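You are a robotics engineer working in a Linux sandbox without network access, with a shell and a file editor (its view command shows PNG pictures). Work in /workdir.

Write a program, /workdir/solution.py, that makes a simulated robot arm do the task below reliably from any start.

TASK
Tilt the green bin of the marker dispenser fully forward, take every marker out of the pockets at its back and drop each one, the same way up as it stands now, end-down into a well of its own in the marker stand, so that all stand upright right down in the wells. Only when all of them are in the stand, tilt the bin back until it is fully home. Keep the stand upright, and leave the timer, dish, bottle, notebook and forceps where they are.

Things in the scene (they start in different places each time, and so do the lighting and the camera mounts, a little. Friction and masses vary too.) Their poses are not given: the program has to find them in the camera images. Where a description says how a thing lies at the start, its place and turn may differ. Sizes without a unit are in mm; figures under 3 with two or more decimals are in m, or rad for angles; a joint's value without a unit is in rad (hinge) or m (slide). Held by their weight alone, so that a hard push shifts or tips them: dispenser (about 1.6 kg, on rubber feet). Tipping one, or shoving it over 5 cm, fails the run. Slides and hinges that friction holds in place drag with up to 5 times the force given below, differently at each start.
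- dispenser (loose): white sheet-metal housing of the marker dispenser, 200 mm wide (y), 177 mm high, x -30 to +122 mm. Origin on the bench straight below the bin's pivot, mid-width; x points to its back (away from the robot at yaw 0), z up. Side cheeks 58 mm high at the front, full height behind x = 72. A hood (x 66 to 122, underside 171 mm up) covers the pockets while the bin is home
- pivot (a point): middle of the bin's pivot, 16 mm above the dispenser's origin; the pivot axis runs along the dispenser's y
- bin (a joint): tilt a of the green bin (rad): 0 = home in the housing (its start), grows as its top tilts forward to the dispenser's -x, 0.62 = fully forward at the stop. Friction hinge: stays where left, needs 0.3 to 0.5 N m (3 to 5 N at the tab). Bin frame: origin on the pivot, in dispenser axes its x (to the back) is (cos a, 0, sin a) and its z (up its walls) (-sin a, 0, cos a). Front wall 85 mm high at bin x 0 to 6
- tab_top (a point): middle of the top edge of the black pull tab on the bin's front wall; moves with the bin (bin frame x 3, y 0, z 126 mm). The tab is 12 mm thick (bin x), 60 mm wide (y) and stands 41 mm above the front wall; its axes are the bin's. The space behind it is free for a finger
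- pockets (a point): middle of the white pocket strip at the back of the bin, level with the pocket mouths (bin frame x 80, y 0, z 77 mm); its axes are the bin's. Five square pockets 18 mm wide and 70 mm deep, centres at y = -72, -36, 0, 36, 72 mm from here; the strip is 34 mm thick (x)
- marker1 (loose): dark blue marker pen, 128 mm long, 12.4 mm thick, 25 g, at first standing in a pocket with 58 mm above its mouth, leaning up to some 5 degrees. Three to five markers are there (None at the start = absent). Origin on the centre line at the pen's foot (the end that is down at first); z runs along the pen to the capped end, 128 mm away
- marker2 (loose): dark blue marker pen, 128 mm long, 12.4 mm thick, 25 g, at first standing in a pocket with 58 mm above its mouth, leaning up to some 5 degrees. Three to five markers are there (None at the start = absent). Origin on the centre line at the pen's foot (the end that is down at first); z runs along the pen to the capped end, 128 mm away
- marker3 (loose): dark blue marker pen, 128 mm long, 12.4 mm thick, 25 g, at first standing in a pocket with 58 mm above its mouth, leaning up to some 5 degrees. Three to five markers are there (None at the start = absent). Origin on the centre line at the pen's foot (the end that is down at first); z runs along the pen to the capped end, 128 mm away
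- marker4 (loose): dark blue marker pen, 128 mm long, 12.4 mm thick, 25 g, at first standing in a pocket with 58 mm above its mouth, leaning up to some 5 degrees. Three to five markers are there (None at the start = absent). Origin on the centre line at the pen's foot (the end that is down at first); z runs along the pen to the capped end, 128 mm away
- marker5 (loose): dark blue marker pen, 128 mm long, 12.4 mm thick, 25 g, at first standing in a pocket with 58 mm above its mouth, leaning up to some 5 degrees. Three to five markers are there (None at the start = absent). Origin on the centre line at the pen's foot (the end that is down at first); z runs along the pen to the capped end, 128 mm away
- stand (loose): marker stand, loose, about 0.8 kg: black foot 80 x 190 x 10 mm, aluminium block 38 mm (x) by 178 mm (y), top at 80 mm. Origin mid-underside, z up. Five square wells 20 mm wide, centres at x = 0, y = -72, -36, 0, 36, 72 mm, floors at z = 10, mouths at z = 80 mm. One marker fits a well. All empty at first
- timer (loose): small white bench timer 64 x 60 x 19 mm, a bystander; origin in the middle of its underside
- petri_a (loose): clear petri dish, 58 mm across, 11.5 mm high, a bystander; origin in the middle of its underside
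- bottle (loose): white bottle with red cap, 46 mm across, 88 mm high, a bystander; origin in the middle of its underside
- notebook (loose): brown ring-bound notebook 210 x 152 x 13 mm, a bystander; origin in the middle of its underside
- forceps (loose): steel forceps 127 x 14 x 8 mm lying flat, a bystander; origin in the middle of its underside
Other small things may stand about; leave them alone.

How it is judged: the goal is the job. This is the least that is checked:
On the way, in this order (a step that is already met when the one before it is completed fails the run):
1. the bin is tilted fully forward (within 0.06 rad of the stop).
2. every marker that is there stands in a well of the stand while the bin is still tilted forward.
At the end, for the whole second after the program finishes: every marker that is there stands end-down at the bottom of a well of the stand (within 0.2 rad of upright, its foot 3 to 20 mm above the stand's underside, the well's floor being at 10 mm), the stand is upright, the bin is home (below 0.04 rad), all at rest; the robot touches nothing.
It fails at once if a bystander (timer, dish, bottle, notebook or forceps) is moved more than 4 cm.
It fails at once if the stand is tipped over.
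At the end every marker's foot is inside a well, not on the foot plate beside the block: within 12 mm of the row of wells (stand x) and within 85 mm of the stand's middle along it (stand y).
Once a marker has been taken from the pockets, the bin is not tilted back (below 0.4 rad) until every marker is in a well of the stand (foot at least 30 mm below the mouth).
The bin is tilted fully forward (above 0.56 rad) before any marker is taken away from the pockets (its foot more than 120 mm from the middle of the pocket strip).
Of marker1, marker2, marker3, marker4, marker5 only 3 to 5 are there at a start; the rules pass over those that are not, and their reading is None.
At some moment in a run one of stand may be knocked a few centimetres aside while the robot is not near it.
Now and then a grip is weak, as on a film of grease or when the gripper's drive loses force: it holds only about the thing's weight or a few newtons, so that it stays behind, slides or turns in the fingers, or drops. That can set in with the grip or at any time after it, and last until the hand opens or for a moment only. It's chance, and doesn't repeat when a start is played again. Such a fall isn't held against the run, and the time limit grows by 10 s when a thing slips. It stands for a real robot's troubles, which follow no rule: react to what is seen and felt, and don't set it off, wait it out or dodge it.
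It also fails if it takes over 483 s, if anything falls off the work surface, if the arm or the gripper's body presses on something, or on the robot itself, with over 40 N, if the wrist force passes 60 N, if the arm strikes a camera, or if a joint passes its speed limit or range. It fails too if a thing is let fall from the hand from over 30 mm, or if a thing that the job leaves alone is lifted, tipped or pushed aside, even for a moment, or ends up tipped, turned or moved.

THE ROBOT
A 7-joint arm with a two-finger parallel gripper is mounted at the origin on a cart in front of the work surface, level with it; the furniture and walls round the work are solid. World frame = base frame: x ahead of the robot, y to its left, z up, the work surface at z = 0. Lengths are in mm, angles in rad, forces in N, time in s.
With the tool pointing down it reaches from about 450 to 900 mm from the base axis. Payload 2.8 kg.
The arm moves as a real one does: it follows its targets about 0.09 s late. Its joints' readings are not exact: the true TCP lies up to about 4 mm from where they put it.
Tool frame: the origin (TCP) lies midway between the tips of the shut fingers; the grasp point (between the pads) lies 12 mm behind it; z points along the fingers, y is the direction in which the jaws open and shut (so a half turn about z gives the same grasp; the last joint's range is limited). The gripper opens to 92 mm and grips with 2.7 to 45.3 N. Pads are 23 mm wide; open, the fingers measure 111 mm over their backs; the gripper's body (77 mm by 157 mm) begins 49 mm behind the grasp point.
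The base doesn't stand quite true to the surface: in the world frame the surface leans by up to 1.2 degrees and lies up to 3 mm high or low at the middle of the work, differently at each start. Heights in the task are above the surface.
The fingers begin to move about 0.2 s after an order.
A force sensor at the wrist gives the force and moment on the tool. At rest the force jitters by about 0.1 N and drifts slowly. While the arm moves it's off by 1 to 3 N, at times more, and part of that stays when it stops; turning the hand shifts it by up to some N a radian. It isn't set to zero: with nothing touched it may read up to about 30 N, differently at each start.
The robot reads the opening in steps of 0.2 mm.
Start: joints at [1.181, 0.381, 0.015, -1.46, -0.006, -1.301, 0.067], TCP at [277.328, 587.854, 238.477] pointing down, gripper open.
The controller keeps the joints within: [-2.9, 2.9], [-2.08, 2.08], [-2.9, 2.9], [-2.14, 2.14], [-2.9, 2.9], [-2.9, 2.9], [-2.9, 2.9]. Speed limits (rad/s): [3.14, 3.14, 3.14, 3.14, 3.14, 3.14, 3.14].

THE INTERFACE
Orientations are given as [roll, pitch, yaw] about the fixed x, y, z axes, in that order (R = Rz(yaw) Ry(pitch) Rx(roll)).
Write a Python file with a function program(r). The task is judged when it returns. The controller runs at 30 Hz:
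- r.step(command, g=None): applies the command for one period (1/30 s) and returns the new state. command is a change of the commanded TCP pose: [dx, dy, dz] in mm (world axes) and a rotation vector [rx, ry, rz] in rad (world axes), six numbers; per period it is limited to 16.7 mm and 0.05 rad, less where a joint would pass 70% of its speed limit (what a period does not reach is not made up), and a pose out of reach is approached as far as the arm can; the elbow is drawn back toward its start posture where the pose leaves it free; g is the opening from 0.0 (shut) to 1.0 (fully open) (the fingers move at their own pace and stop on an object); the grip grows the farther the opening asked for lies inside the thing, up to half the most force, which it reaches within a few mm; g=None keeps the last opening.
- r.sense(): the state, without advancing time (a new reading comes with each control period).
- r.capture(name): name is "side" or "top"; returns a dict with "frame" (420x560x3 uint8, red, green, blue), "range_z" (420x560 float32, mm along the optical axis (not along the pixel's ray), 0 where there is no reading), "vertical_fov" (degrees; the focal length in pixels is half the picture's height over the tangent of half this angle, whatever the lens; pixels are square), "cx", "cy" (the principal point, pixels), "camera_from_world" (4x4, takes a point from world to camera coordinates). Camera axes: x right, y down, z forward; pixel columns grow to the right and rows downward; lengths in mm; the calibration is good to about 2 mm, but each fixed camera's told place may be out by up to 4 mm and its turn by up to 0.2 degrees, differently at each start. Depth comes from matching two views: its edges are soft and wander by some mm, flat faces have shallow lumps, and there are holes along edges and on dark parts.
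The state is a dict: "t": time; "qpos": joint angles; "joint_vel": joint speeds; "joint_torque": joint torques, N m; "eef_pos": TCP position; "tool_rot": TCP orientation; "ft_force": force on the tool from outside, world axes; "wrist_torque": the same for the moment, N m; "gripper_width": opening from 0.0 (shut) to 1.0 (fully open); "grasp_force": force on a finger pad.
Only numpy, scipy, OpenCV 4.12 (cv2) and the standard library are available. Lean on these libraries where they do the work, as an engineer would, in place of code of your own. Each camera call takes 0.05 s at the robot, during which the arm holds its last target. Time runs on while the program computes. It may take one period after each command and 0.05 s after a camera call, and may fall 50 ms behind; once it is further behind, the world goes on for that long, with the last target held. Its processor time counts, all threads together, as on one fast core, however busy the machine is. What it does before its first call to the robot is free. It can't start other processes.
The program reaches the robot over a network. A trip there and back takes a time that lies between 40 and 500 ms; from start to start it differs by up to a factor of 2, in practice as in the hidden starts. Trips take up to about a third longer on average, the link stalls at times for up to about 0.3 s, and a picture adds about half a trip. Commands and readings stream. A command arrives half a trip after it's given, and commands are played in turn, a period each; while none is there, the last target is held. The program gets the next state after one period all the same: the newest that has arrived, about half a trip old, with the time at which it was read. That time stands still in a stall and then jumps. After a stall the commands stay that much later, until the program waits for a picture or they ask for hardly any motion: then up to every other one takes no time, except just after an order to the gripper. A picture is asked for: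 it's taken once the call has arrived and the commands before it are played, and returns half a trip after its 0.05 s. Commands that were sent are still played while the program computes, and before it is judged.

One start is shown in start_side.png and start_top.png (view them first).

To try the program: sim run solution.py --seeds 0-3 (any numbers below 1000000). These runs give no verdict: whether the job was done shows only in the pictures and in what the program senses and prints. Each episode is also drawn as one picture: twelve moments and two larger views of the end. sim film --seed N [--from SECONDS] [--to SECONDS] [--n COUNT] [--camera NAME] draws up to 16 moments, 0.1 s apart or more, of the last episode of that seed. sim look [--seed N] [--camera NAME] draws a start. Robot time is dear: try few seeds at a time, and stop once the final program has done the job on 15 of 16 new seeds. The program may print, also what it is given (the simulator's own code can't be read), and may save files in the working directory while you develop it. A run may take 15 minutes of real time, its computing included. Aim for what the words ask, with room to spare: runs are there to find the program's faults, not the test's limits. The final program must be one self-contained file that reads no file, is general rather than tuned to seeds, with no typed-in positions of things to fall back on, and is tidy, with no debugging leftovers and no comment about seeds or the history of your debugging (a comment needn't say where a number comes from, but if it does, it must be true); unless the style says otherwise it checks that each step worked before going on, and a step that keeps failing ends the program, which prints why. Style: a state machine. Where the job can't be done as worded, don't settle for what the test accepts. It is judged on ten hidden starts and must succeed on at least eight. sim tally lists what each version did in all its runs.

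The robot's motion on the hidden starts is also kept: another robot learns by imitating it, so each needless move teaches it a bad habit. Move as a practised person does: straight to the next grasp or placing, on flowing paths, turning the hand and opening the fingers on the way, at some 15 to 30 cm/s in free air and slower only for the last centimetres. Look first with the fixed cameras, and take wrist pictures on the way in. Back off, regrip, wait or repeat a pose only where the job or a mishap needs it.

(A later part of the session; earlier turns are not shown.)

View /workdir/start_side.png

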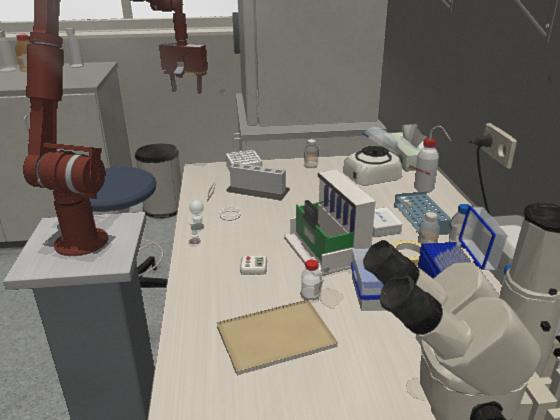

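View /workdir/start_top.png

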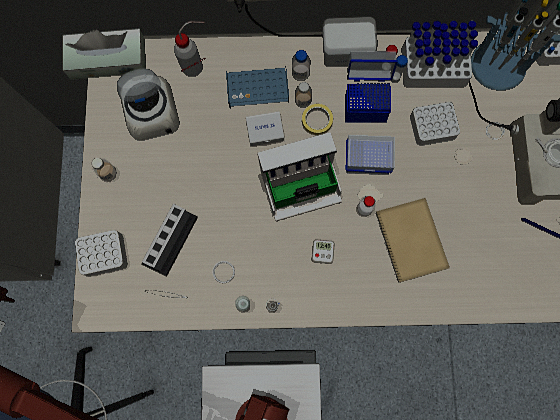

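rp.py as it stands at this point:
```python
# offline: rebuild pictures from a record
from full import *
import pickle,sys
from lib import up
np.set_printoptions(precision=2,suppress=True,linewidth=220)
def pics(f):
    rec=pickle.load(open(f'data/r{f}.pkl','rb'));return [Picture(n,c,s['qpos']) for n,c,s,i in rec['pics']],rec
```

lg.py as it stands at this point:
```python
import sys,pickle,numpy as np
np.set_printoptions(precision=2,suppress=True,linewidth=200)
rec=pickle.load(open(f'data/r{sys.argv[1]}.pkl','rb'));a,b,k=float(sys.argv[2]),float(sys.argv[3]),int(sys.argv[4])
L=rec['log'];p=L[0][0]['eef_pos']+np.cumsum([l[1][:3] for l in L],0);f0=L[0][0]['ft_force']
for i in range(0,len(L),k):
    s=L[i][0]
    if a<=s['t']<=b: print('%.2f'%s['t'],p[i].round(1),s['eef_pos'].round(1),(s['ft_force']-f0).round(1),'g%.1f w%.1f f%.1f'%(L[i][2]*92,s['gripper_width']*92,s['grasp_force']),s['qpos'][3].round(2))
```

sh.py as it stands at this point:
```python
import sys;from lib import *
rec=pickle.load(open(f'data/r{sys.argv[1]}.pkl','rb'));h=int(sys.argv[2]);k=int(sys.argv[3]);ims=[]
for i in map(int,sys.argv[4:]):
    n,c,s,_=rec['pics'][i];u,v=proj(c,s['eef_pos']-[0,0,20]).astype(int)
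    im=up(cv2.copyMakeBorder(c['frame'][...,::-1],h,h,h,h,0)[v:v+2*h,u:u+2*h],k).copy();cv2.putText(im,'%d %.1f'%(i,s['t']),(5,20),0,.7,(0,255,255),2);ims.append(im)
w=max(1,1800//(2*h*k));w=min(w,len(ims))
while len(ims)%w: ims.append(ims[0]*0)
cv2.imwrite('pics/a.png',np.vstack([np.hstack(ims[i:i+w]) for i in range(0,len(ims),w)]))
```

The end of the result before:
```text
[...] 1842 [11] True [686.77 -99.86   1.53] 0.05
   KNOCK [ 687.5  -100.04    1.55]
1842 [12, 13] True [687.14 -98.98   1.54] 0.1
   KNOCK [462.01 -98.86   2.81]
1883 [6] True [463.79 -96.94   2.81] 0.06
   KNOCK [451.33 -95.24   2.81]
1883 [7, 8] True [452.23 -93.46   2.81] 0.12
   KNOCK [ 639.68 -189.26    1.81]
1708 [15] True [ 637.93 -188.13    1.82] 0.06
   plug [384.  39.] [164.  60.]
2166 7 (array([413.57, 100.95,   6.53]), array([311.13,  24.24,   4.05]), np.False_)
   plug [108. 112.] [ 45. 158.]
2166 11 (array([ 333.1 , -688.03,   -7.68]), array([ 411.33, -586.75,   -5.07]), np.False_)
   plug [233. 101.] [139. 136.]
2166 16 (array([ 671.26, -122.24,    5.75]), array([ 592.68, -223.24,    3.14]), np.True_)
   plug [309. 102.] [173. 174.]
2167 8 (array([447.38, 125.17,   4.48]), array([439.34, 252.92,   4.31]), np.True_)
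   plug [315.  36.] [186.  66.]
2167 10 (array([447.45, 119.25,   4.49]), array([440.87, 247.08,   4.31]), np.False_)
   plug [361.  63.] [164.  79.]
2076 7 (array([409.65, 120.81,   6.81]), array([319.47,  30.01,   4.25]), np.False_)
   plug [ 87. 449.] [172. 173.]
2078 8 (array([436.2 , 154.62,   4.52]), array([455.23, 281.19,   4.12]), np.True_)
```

```bash
cd /workdir; cat > inj2.py <<'E'
def INJECT(names,job,st,g):
    if st['left']>0:
        st['left']-=1;return 14/92
    if 'draw_out' in names and st['done']==0:
        st['n']+=1
        if st['n']==4: st['done']=1;st['left']=12;print('INJECT stay')
    if 'insert' in names and st['done']==1 and len(job.filled)==1:
        st['done']=2;st['left']=12;print('INJECT above well')
    return g
E
cat > f.sh <<'E'
grep -v -e ' ff ' -e '^ *[0-9.]* \(grasp\|draw_out\|release\|aim\|insert\|survey\|approach_tab\|open_bin\)$' -e 'M \[0. 0. 0. 0.\] w1[12]' -e printed -e drawn -e '^ *pockets' | sed 's/drift \[[^]]*\] //; s/  */ /g' | cut -c1-170
E
cat dev.py inj1.py > devi.py; cat dev.py inj2.py > devj.py; sim run devi.py --seeds 7-9 | sh f.sh; sim run devj.py --seeds 10 | sh f.sh
```

```text
seed 7: ran (96.0 s, 2.36 s of it while the program computed)
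 peaks (forces smoothed over 0.04 s; joint_speed as a share of its limit): {'wrist_N': 40.11, 'joint_speed': 0.37}
 shade [-2. 36. -3. 35. -4.]
 [0, 2, 4] [4, 2, 0, 3, 1]
 err [0.1 1.2 0.5] D [515.57 215.85 -0.01] S [ 505.09 -109.4 2.81] bin [0.] M [0. 0. 0. 0.] w26.5 f0.0
 hinge 1319
 err [0.6 1.6 0.8] D [515.9 216.61 -0.02] S [ 505.2 -108.4 2.81] bin [0.61] M [0. 0. 0. 0.] w26.5 f0.0
 KNOCK [451.3048556 -92.33133426 2.81605784]
 INJECT
 At 17.6 s the marker slipped out.
 17.6 search
 wells [None, None, None, False, False]
 plug [275. 50.] [165. 43.]
 fallen (array([412.30789636, 98.61709891, 4.87904575]), array([308.71177247, 23.47992157, 2.37950645]), np.False_)
 wells [False, False, False, False, False]
 plug [252. 76.] [144. 141.]
 fallen (array([412.69414841, 98.64735039, 4.89518337]), array([308.82994094, 23.8812018 , 2.39529695]), np.True_)
 23.6 pick_up
 30.7 lay_better
 At 36.4 s a fallen marker lay awkwardly.
 36.4 search
 wells [False, False, False, False, False]
 fallen None
 wells [False, False, False, False, False]
 plug [116. 361.] [138. 139.]
 fallen (array([605.93106991, -33.11542138, 7.31615187]), array([ 661.13892919, -148.5931277 , 6.32035263]), np.True_)
 43.3 pick_up
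 51.5 lift
 At 52.3 s the marker slipped out.
 52.3 search
 wells [False, False, False, False, None]
 plug [ 44. 368.] [ 61. 163.]
 fallen (array([605.02244744, -34.02052217, 7.8116338 ]), array([ 659.96749708, -149.62307654, 6.76715136]), np.False_)
 wells [False, False, False, False, False]
 plug [ 90. 296.] [137. 139.]
 fallen (array([605.51895147, -35.197682 , 7.79976056]), array([ 660.98772697, -150.54994885, 6.765605 ]), np.True_)
 59.1 pick_up
 67.4 lift
 err [ 2.4 -0.1 2.4] D [525.7 216.2 0.04] S [453.71 -93.45 2.81] bin [0.607] M [ 0.59 -0.05 4. -0.02] w11.7 f22.5
 force [0.8 0.8 5.6]
 At 74.6 s the marker missed the well.
 err [ 2.3 -0.1 2.4] D [528.32 218.03 0.03] S [453.64 -93.39 2.82] bin [0.607] M [ 0.81 -0.07 5. -0.02] w11.7 f22.5
 force [1.7 0.8 5.7]
 At 78.7 s the marker missed the well.
 err [ 2.3 -0.1 2.4] D [529.47 219.4 0.01] S [453.54 -93.53 2.82] bin [0.607] M [ 0.09 -0. 8. 0.01] w11.5 f22.5
 force [1. 1.5 5.5]
 At 82.6 s the marker missed the well.
 err [ 2.3 -0.1 2.4] D [530.52 220.69 -0. ] S [453.46 -93.55 2.82] bin [0.606] M [ 0.31 -0.01 11. 0.02] w11.5 f22.4
 force [0.7 0.9 6.4]
 At 86.6 s the marker missed the well.
 err [ 2.4 -0.2 2.4] D [532.39 222.44 -0.02] S [453.38 -93.57 2.82] bin [0.606] M [ 0.09 0.02 14. 0.02] w11.5 f22.5
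 force [1. 1. 6.7]
 At 90.5 s the marker missed the well.
 err [ 2.4 -0.2 2.4] D [535.64 225.56 -0.06] S [453.4 -93.64 2.82] bin [0.606] M [-0.03 0.03 15.99 0.03] w11.4 f22.3
 force [0.7 0.8 5.4]
 Stopped: again and again the marker missed the well.
 saved data/r2397.pkl
seed 8: ran (83.98 s, 1.73 s of it while the program computed)
 peaks (forces smoothed over 0.04 s; joint_speed as a share of its limit): {'wrist_N': 36.58, 'joint_speed': 0.45}
 shade [-4. -6. -5. 50. 47.]
 [2, 1, 0] [0, 2, 4, 1, 3]
 err [ 0.6 -0.5 0.6] D [493.02 -76.36 -0.32] S [580.82 210.25 2.95] bin [0.] M [0. 0. 0. 0.] w26.5 f0.0
 hinge 1202
 err [ 0.9 -0.4 0.8] D [492.89 -75.99 -0.32] S [580.94 210.52 2.95] bin [0.603] M [0. 0. 0. 0.] w26.5 f0.0
 INJECT
 At 16.9 s the marker slipped out.
 16.9 search
 wells [None, None, None, False, False]
 fallen None
 wells [False, False, False, False, False]
 plug [343. 117.] [173. 172.]
 fallen (array([442.09354671, 136.19598796, 3.097331 ]), array([435.11171271, 264.0053955 , 3.19397282]), np.True_)
 21.4 pick_up
 27.6 lay_better
 At 33.0 s a fallen marker lay awkwardly.
 33.0 search
 KNOCK [605.04391671 244.02789397 2.95270502]
 wells [False, False, False, False, False]
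 plug [242. 51.] [101. 75.]
 fallen (array([587.54353017, 358.99012494, 2.9756791 ]), array([579.30802032, 486.72491061, 3.00579508]), np.False_)
 wells [False, False, False, False, False]
 plug [331. 93.] [174. 173.]
 fallen (array([587.73518486, 359.08053358, 2.92146171]), array([579.04332263, 486.78508016, 2.93917436]), np.True_)
 38.0 pick_up
 43.8 lift
 err [ 3. -2.1 0.1] D [493.91 -78.46 -0.32] S [604.59 243.02 2.94] bin [0.6] M [-1.44 -0.12 0. -0.01] w11.5 f22.6
 force [0.7 1.1 1.8]
 err [ 2.3 -1.5 -0.5] D [493.34 -79.11 -0.32] S [603.63 242.65 2.95] bin [0.598] M [ 1.1 0. -29.99 -0.02] w11.8 f22.6
 force [0.8 0.6 1. ]
 err [ 2. -1.6 -0.4] D [492.93 -78.77 -0.32] S [603.37 242.83 2.95] bin [0.598] M [ 1.59 0.01 -30. -0.01] w11.8 f22.6
 force [0.8 0.9 1.5]
 72.2 approach_strip
 err [ 1.3 -2.3 0.8] D [493.02 -78.48 -0.32] S [603.26 242.75 2.95] bin [0.599] M [ 1.61 0.01 -30. -0.01] w26.5 f0.0
 wells [True, False, True, False, True]
 75.1 close_bin
 hinge 998
 err [ 1.4 -2.2 1.1] D [492.96 -78.76 -0.32] S [603.29 242.79 2.95] bin [-0.004] M [ 1.62 0.01 -30. -0.01] w0.5 f0.0
 Done: every marker is in the stand and the bin is home.
 saved data/r2400.pkl
seed 9: ran (34.39 s, 0.6 s of it while the program computed)
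 peaks (forces smoothed over 0.04 s; joint_speed as a share of its limit): {'wrist_N': 40.2, 'joint_speed': 0.29}
 shade [-6. -7. 41. -7. -6.]
 [0, 1, 3, 4] [4, 3, 1, 0, 2]
 err [0.5 1.6 0.6] D [573.44 186.88 -0.29] S [635.74 -57.76 2.22] bin [0.] M [0. 0. 0. 0.] w26.5 f0.0
 hinge 1212
 err [1.4 2.2 1.1] D [573.8 188.48 -0.29] S [636.19 -56.06 2.22] bin [0.606] M [0. 0. 0. 0.] w26.5 f0.0
 INJECT
 At 17.3 s the marker slipped out.
 17.3 search
 wells [False, None, None, None, None]
 fallen None
 wells [False, False, False, False, False]
 plug [369. 133.] [165. 164.]
 fallen (array([540.83226638, -31.83649458, 1.83214153]), array([ 445.96955208, -117.75536669, 3.56789868]), np.True_)
 23.2 pick_up
 30.9 lay_better
 Stopped: there is no room on the bench to turn a fallen marker round.
 saved data/r2398.pkl
3 run
seed 10: ran (61.33 s, 1.16 s of it while the program computed)
 peaks (forces smoothed over 0.04 s; joint_speed as a share of its limit): {'wrist_N': 38.53, 'joint_speed': 0.25}
 shade [ 9. 10. 89. 18. 93.]
 [3, 1, 0] [4, 2, 0, 3, 1]
 err [0.5 0.2 0.9] D [578.58 -74.99 -0.14] S [516.39 172.87 1.99] bin [0.] M [0. 0. 0. 0.] w26.5 f0.0
 hinge 1183
 err [ 0.4 -0.1 0.8] D [578.57 -74.05 -0.14] S [516.26 173.16 1.99] bin [0.601] M [0. 0. 0. 0.] w26.5 f0.0
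 INJECT stay
 At 16.1 s the marker stayed behind.
 err [ 0.2 -1.5 0.4] D [577.67 -76.06 -0.14] S [514.85 171.52 2. ] bin [0.601] M [ 0.51 0. 0. -0. ] w11.8 f22.6
 force [0.9 1. 1. ]
 err [ 0.2 -2. 0.3] D [577.38 -76.55 -0.14] S [514.81 170.67 2. ] bin [0.6] M [ 0.8 0. 1. -0.03] w12.0 f22.6
 INJECT above well
 force [0.7 0.7 0.8]
 At 32.8 s the marker slipped out.
 32.8 search
 wells [None, None, None, None, None]
 fallen None
 wells [False, False, True, False, True]
 fallen None
 err [ 0.3 -1.9 0.3] D [577.47 -76.53 -0.14] S [514.92 170.44 2. ] bin [0.6] M [ 0.11 0. 3. -0.03] w12.0 f22.6
 force [0.8 1.5 0.9]
 49.2 approach_strip
 err [-0.7 -1.4 0.4] D [577.43 -75.83 -0.14] S [514.67 170.95 2. ] bin [0.606] M [ 0.15 0. 3. -0.03] w26.5 f0.0
 wells [True, False, True, False, True]
 52.5 close_bin
 hinge 921
 err [-0.3 -1.4 0.6] D [577.55 -76.02 -0.14] S [514.97 171.14 1.99] bin [0.008] M [ 0.1 0. 3. -0.03] w0.5 f0.0
 Done: every marker is in the stand and the bin is home.
 saved data/r2458.pkl
1 run
```

```bash
cd /workdir; python3 -c "
from rp import *
for f in (2397,2400):
  P,rec=pics(f);print([(i,x[0][0],round(x[2]['t'],1)) for i,x in enumerate(rec['pics'])])"; python3 lg.py 2397 49 52.5 5|cut -c1-110;  python3 lg.py 2397 72.5 75.5 4|cut -c1-110; python3 sh.py 2397 75 4 22 24 32 23 25 33
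```

View /workdir/pics/a.png

```text
[(0, 's', 0.4), (1, 't', 1.0), (2, 's', 4.1), (3, 't', 4.7), (4, 's', 12.5), (5, 't', 13.1), (6, 't', 15.3), (7, 't', 19.2), (8, 't', 23.6), (9, 's', 27.5), (10, 't', 28.2), (11, 't', 30.7), (12, 't', 38.9), (13, 't', 43.3), (14, 's', 48.2), (15, 't', 48.9), (16, 't', 51.5), (17, 't', 54.4), (18, 't', 59.1), (19, 's', 64.2), (20, 't', 64.9), (21, 't', 67.4), (22, 's', 71.4), (23, 't', 72.1), (24, 's', 75.4), (25, 't', 76.1), (26, 's', 79.5), (27, 't', 80.1), (28, 's', 83.4), (29, 't', 84.1), (30, 's', 87.5), (31, 't', 88.2), (32, 's', 91.3), (33, 't', 91.9)]
[(0, 's', 0.3), (1, 't', 0.8), (2, 's', 4.6), (3, 't', 5.1), (4, 's', 12.1), (5, 't', 12.5), (6, 't', 14.5), (7, 't', 18.3), (8, 't', 21.4), (9, 's', 24.8), (10, 't', 25.1), (11, 't', 27.6), (12, 't', 35.3), (13, 't', 38.0), (14, 's', 41.1), (15, 't', 41.5), (16, 't', 43.8), (17, 's', 48.2), (18, 't', 48.6), (19, 't', 55.5), (20, 's', 59.0), (21, 't', 59.4), (22, 't', 65.9), (23, 's', 69.1), (24, 't', 69.5), (25, 's', 74.7), (26, 't', 75.1), (27, 's', 82.0), (28, 't', 82.4)]
49.03 [ 643.7 -119.9   66.1] [ 644.3 -121.4   66.8] [-0.2 -0.3  0. ] g26.5 w26.5 f0.0 -1.33
49.21 [ 643.7 -119.4   58.6] [ 644.3 -121.4   66.8] [-0.3 -0.1  0. ] g26.5 w26.5 f0.0 -1.33
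49.39 [ 643.7 -118.4   44.1] [ 644.2 -121.4   66.7] [-0.2 -0.1 -0.2] g26.5 w26.5 f0.0 -1.33
49.55 [ 643.8 -117.4   29.2] [ 644.4 -120.7   66.1] [-0.6 -0.3 -0.2] g26.5 w26.5 f0.0 -1.33
49.72 [ 643.8 -116.6   17.4] [ 645.2 -120.6   60.8] [0.4 0.1 0.7] g26.5 w26.5 f0.0 -1.34
49.88 [ 643.8 -116.4   12.8] [ 644.8 -119.7   47.6] [ 0.3 -0.5 -0.2] g26.5 w26.5 f0.0 -1.35
50.06 [ 643.7 -116.4    9.8] [ 644.4 -118.6   30. ] [-0.6 -0.5 -0.4] g26.5 w26.5 f0.0 -1.36
50.22 [ 643.7 -116.4    7.1] [ 644.2 -117.9   18.1] [-0.5 -0.2  0.1] g26.5 w26.5 f0.0 -1.36
50.38 [ 643.7 -116.4    6.2] [ 644.3 -117.7   13.3] [-0.1 -0.  -0. ] g26.5 w26.5 f0.0 -1.36
50.56 [ 643.7 -116.4    6.1] [ 644.5 -117.7   10.1] [-0.3  0.   0.1] g6.2 w26.5 f0.0 -1.37
50.72 [ 643.7 -116.4    6.1] [ 644.4 -117.7    7.6] [-0.5 -0.3  1.6] g6.2 w26.5 f1.1 -1.37
51.58 [ 643.7 -116.4    6.5] [ 645.1 -115.8    7.3] [ 0.3 -0.5  6.8] g6.2 w11.8 f18.1 -1.37
51.75 [ 643.8 -116.5   12.8] [ 645.1 -115.7    7.3] [ 0.2 -0.3  6.9] g6.2 w11.8 f18.1 -1.37
51.92 [ 644.  -116.5   27. ] [ 645.1 -115.8    7.3] [ 0.1 -0.3  6.6] g6.2 w11.8 f18.1 -1.37
52.08 [ 644.1 -116.6   43.4] [ 644.9 -115.8    7.3] [ 0.1 -0.4  6.6] g6.2 w11.8 f18.0 -1.37
52.24 [ 644.3 -116.7   75.1] [ 643.8 -117.6    9. ] [-1.2 -0.4 -1.2] g6.2 w11.7 f17.9 -1.37
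52.41 [ 644.4 -116.8  101.7] [ 642.4 -117.1   22.9] [-0.9 -0.9 -0.3] g26.5 w6.8 f0.0 -1.37
72.63 [ 425.7 -161.4  227.5] [ 427.3 -162.3  252.3] [-0.4 -0.2 -1.2] g6.2 w11.7 f22.5 -1.98
72.76 [ 425.8 -161.1  205.6] [ 427.4 -162.5  252.2] [-0.1 -0.2 -1. ] g6.2 w11.7 f22.5 -1.98
72.90 [ 425.9 -160.8  183.7] [ 427.6 -162.6  249.2] [ 0.5 -0.5 -1.4] g6.2 w11.7 f22.5 -1.99
72.99 [ 426.  -160.6  172. ] [ 427.2 -162.7  242.6] [ 0.3  0.1 -0.4] g6.2 w11.7 f22.5 -1.99
73.12 [ 426.1 -160.6  168.7] [ 426.6 -162.7  226.6] [-0.4  0.3 -1.2] g6.2 w11.7 f22.5 -2.0
73.30 [ 426.1 -160.5  166.3] [ 426.3 -162.2  198. ] [-0.3  0.  -2.4] g6.2 w11.7 f22.5 -2.02
73.42 [ 426.1 -160.5  163.9] [ 426.5 -162.   182.1] [-0.4 -0.1 -1.9] g6.2 w11.7 f22.5 -2.03
73.57 [ 426.1 -160.4  161.3] [ 426.5 -161.8  171.4] [ 0.1 -0.5 -0.9] g6.2 w11.7 f22.5 -2.04
73.70 [ 426.2 -160.4  157.7] [ 426.2 -162.9  170.6] [-0.3 -0.2  4.4] g6.2 w11.7 f22.5 -2.04
73.83 [ 426.2 -160.4  161.2] [ 426.7 -163.8  170.3] [-0.3  0.3  8.3] g6.2 w11.7 f22.6 -2.04
73.94 [ 426.3 -160.3  175.4] [ 426.5 -164.7  169.9] [-0.7 -0.9 13.2] g6.2 w11.7 f22.6 -2.04
74.08 [ 426.4 -160.3  195.1] [ 425.6 -167.5  169. ] [-1.7 -0.2 15.4] g6.2 w11.7 f22.7 -2.04
74.20 [ 426.5 -160.3  215.1] [ 425.1 -169.9  167.5] [-0.7 -2.  19.3] g6.2 w11.7 f22.5 -2.04
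74.36 [ 426.6 -160.3  234.1] [ 424.7 -168.8  168.1] [ 0.1 -1.7  8.3] g6.2 w11.7 f22.4 -2.04
74.50 [ 426.7 -160.2  244.9] [ 425.5 -161.5  176.3] [ 0.4  0.9 -1.8] g6.2 w11.7 f22.5 -2.03
74.63 [ 426.7 -160.2  246.6] [ 426.2 -161.5  197. ] [-0.5 -0.4 -1. ] g6.2 w11.7 f22.5 -2.02
74.73 [ 426.7 -160.2  246.6] [ 426.6 -161.4  212.7] [-0.3 -0.4 -1. ] g6.2 w11.7 f22.5 -2.0
```

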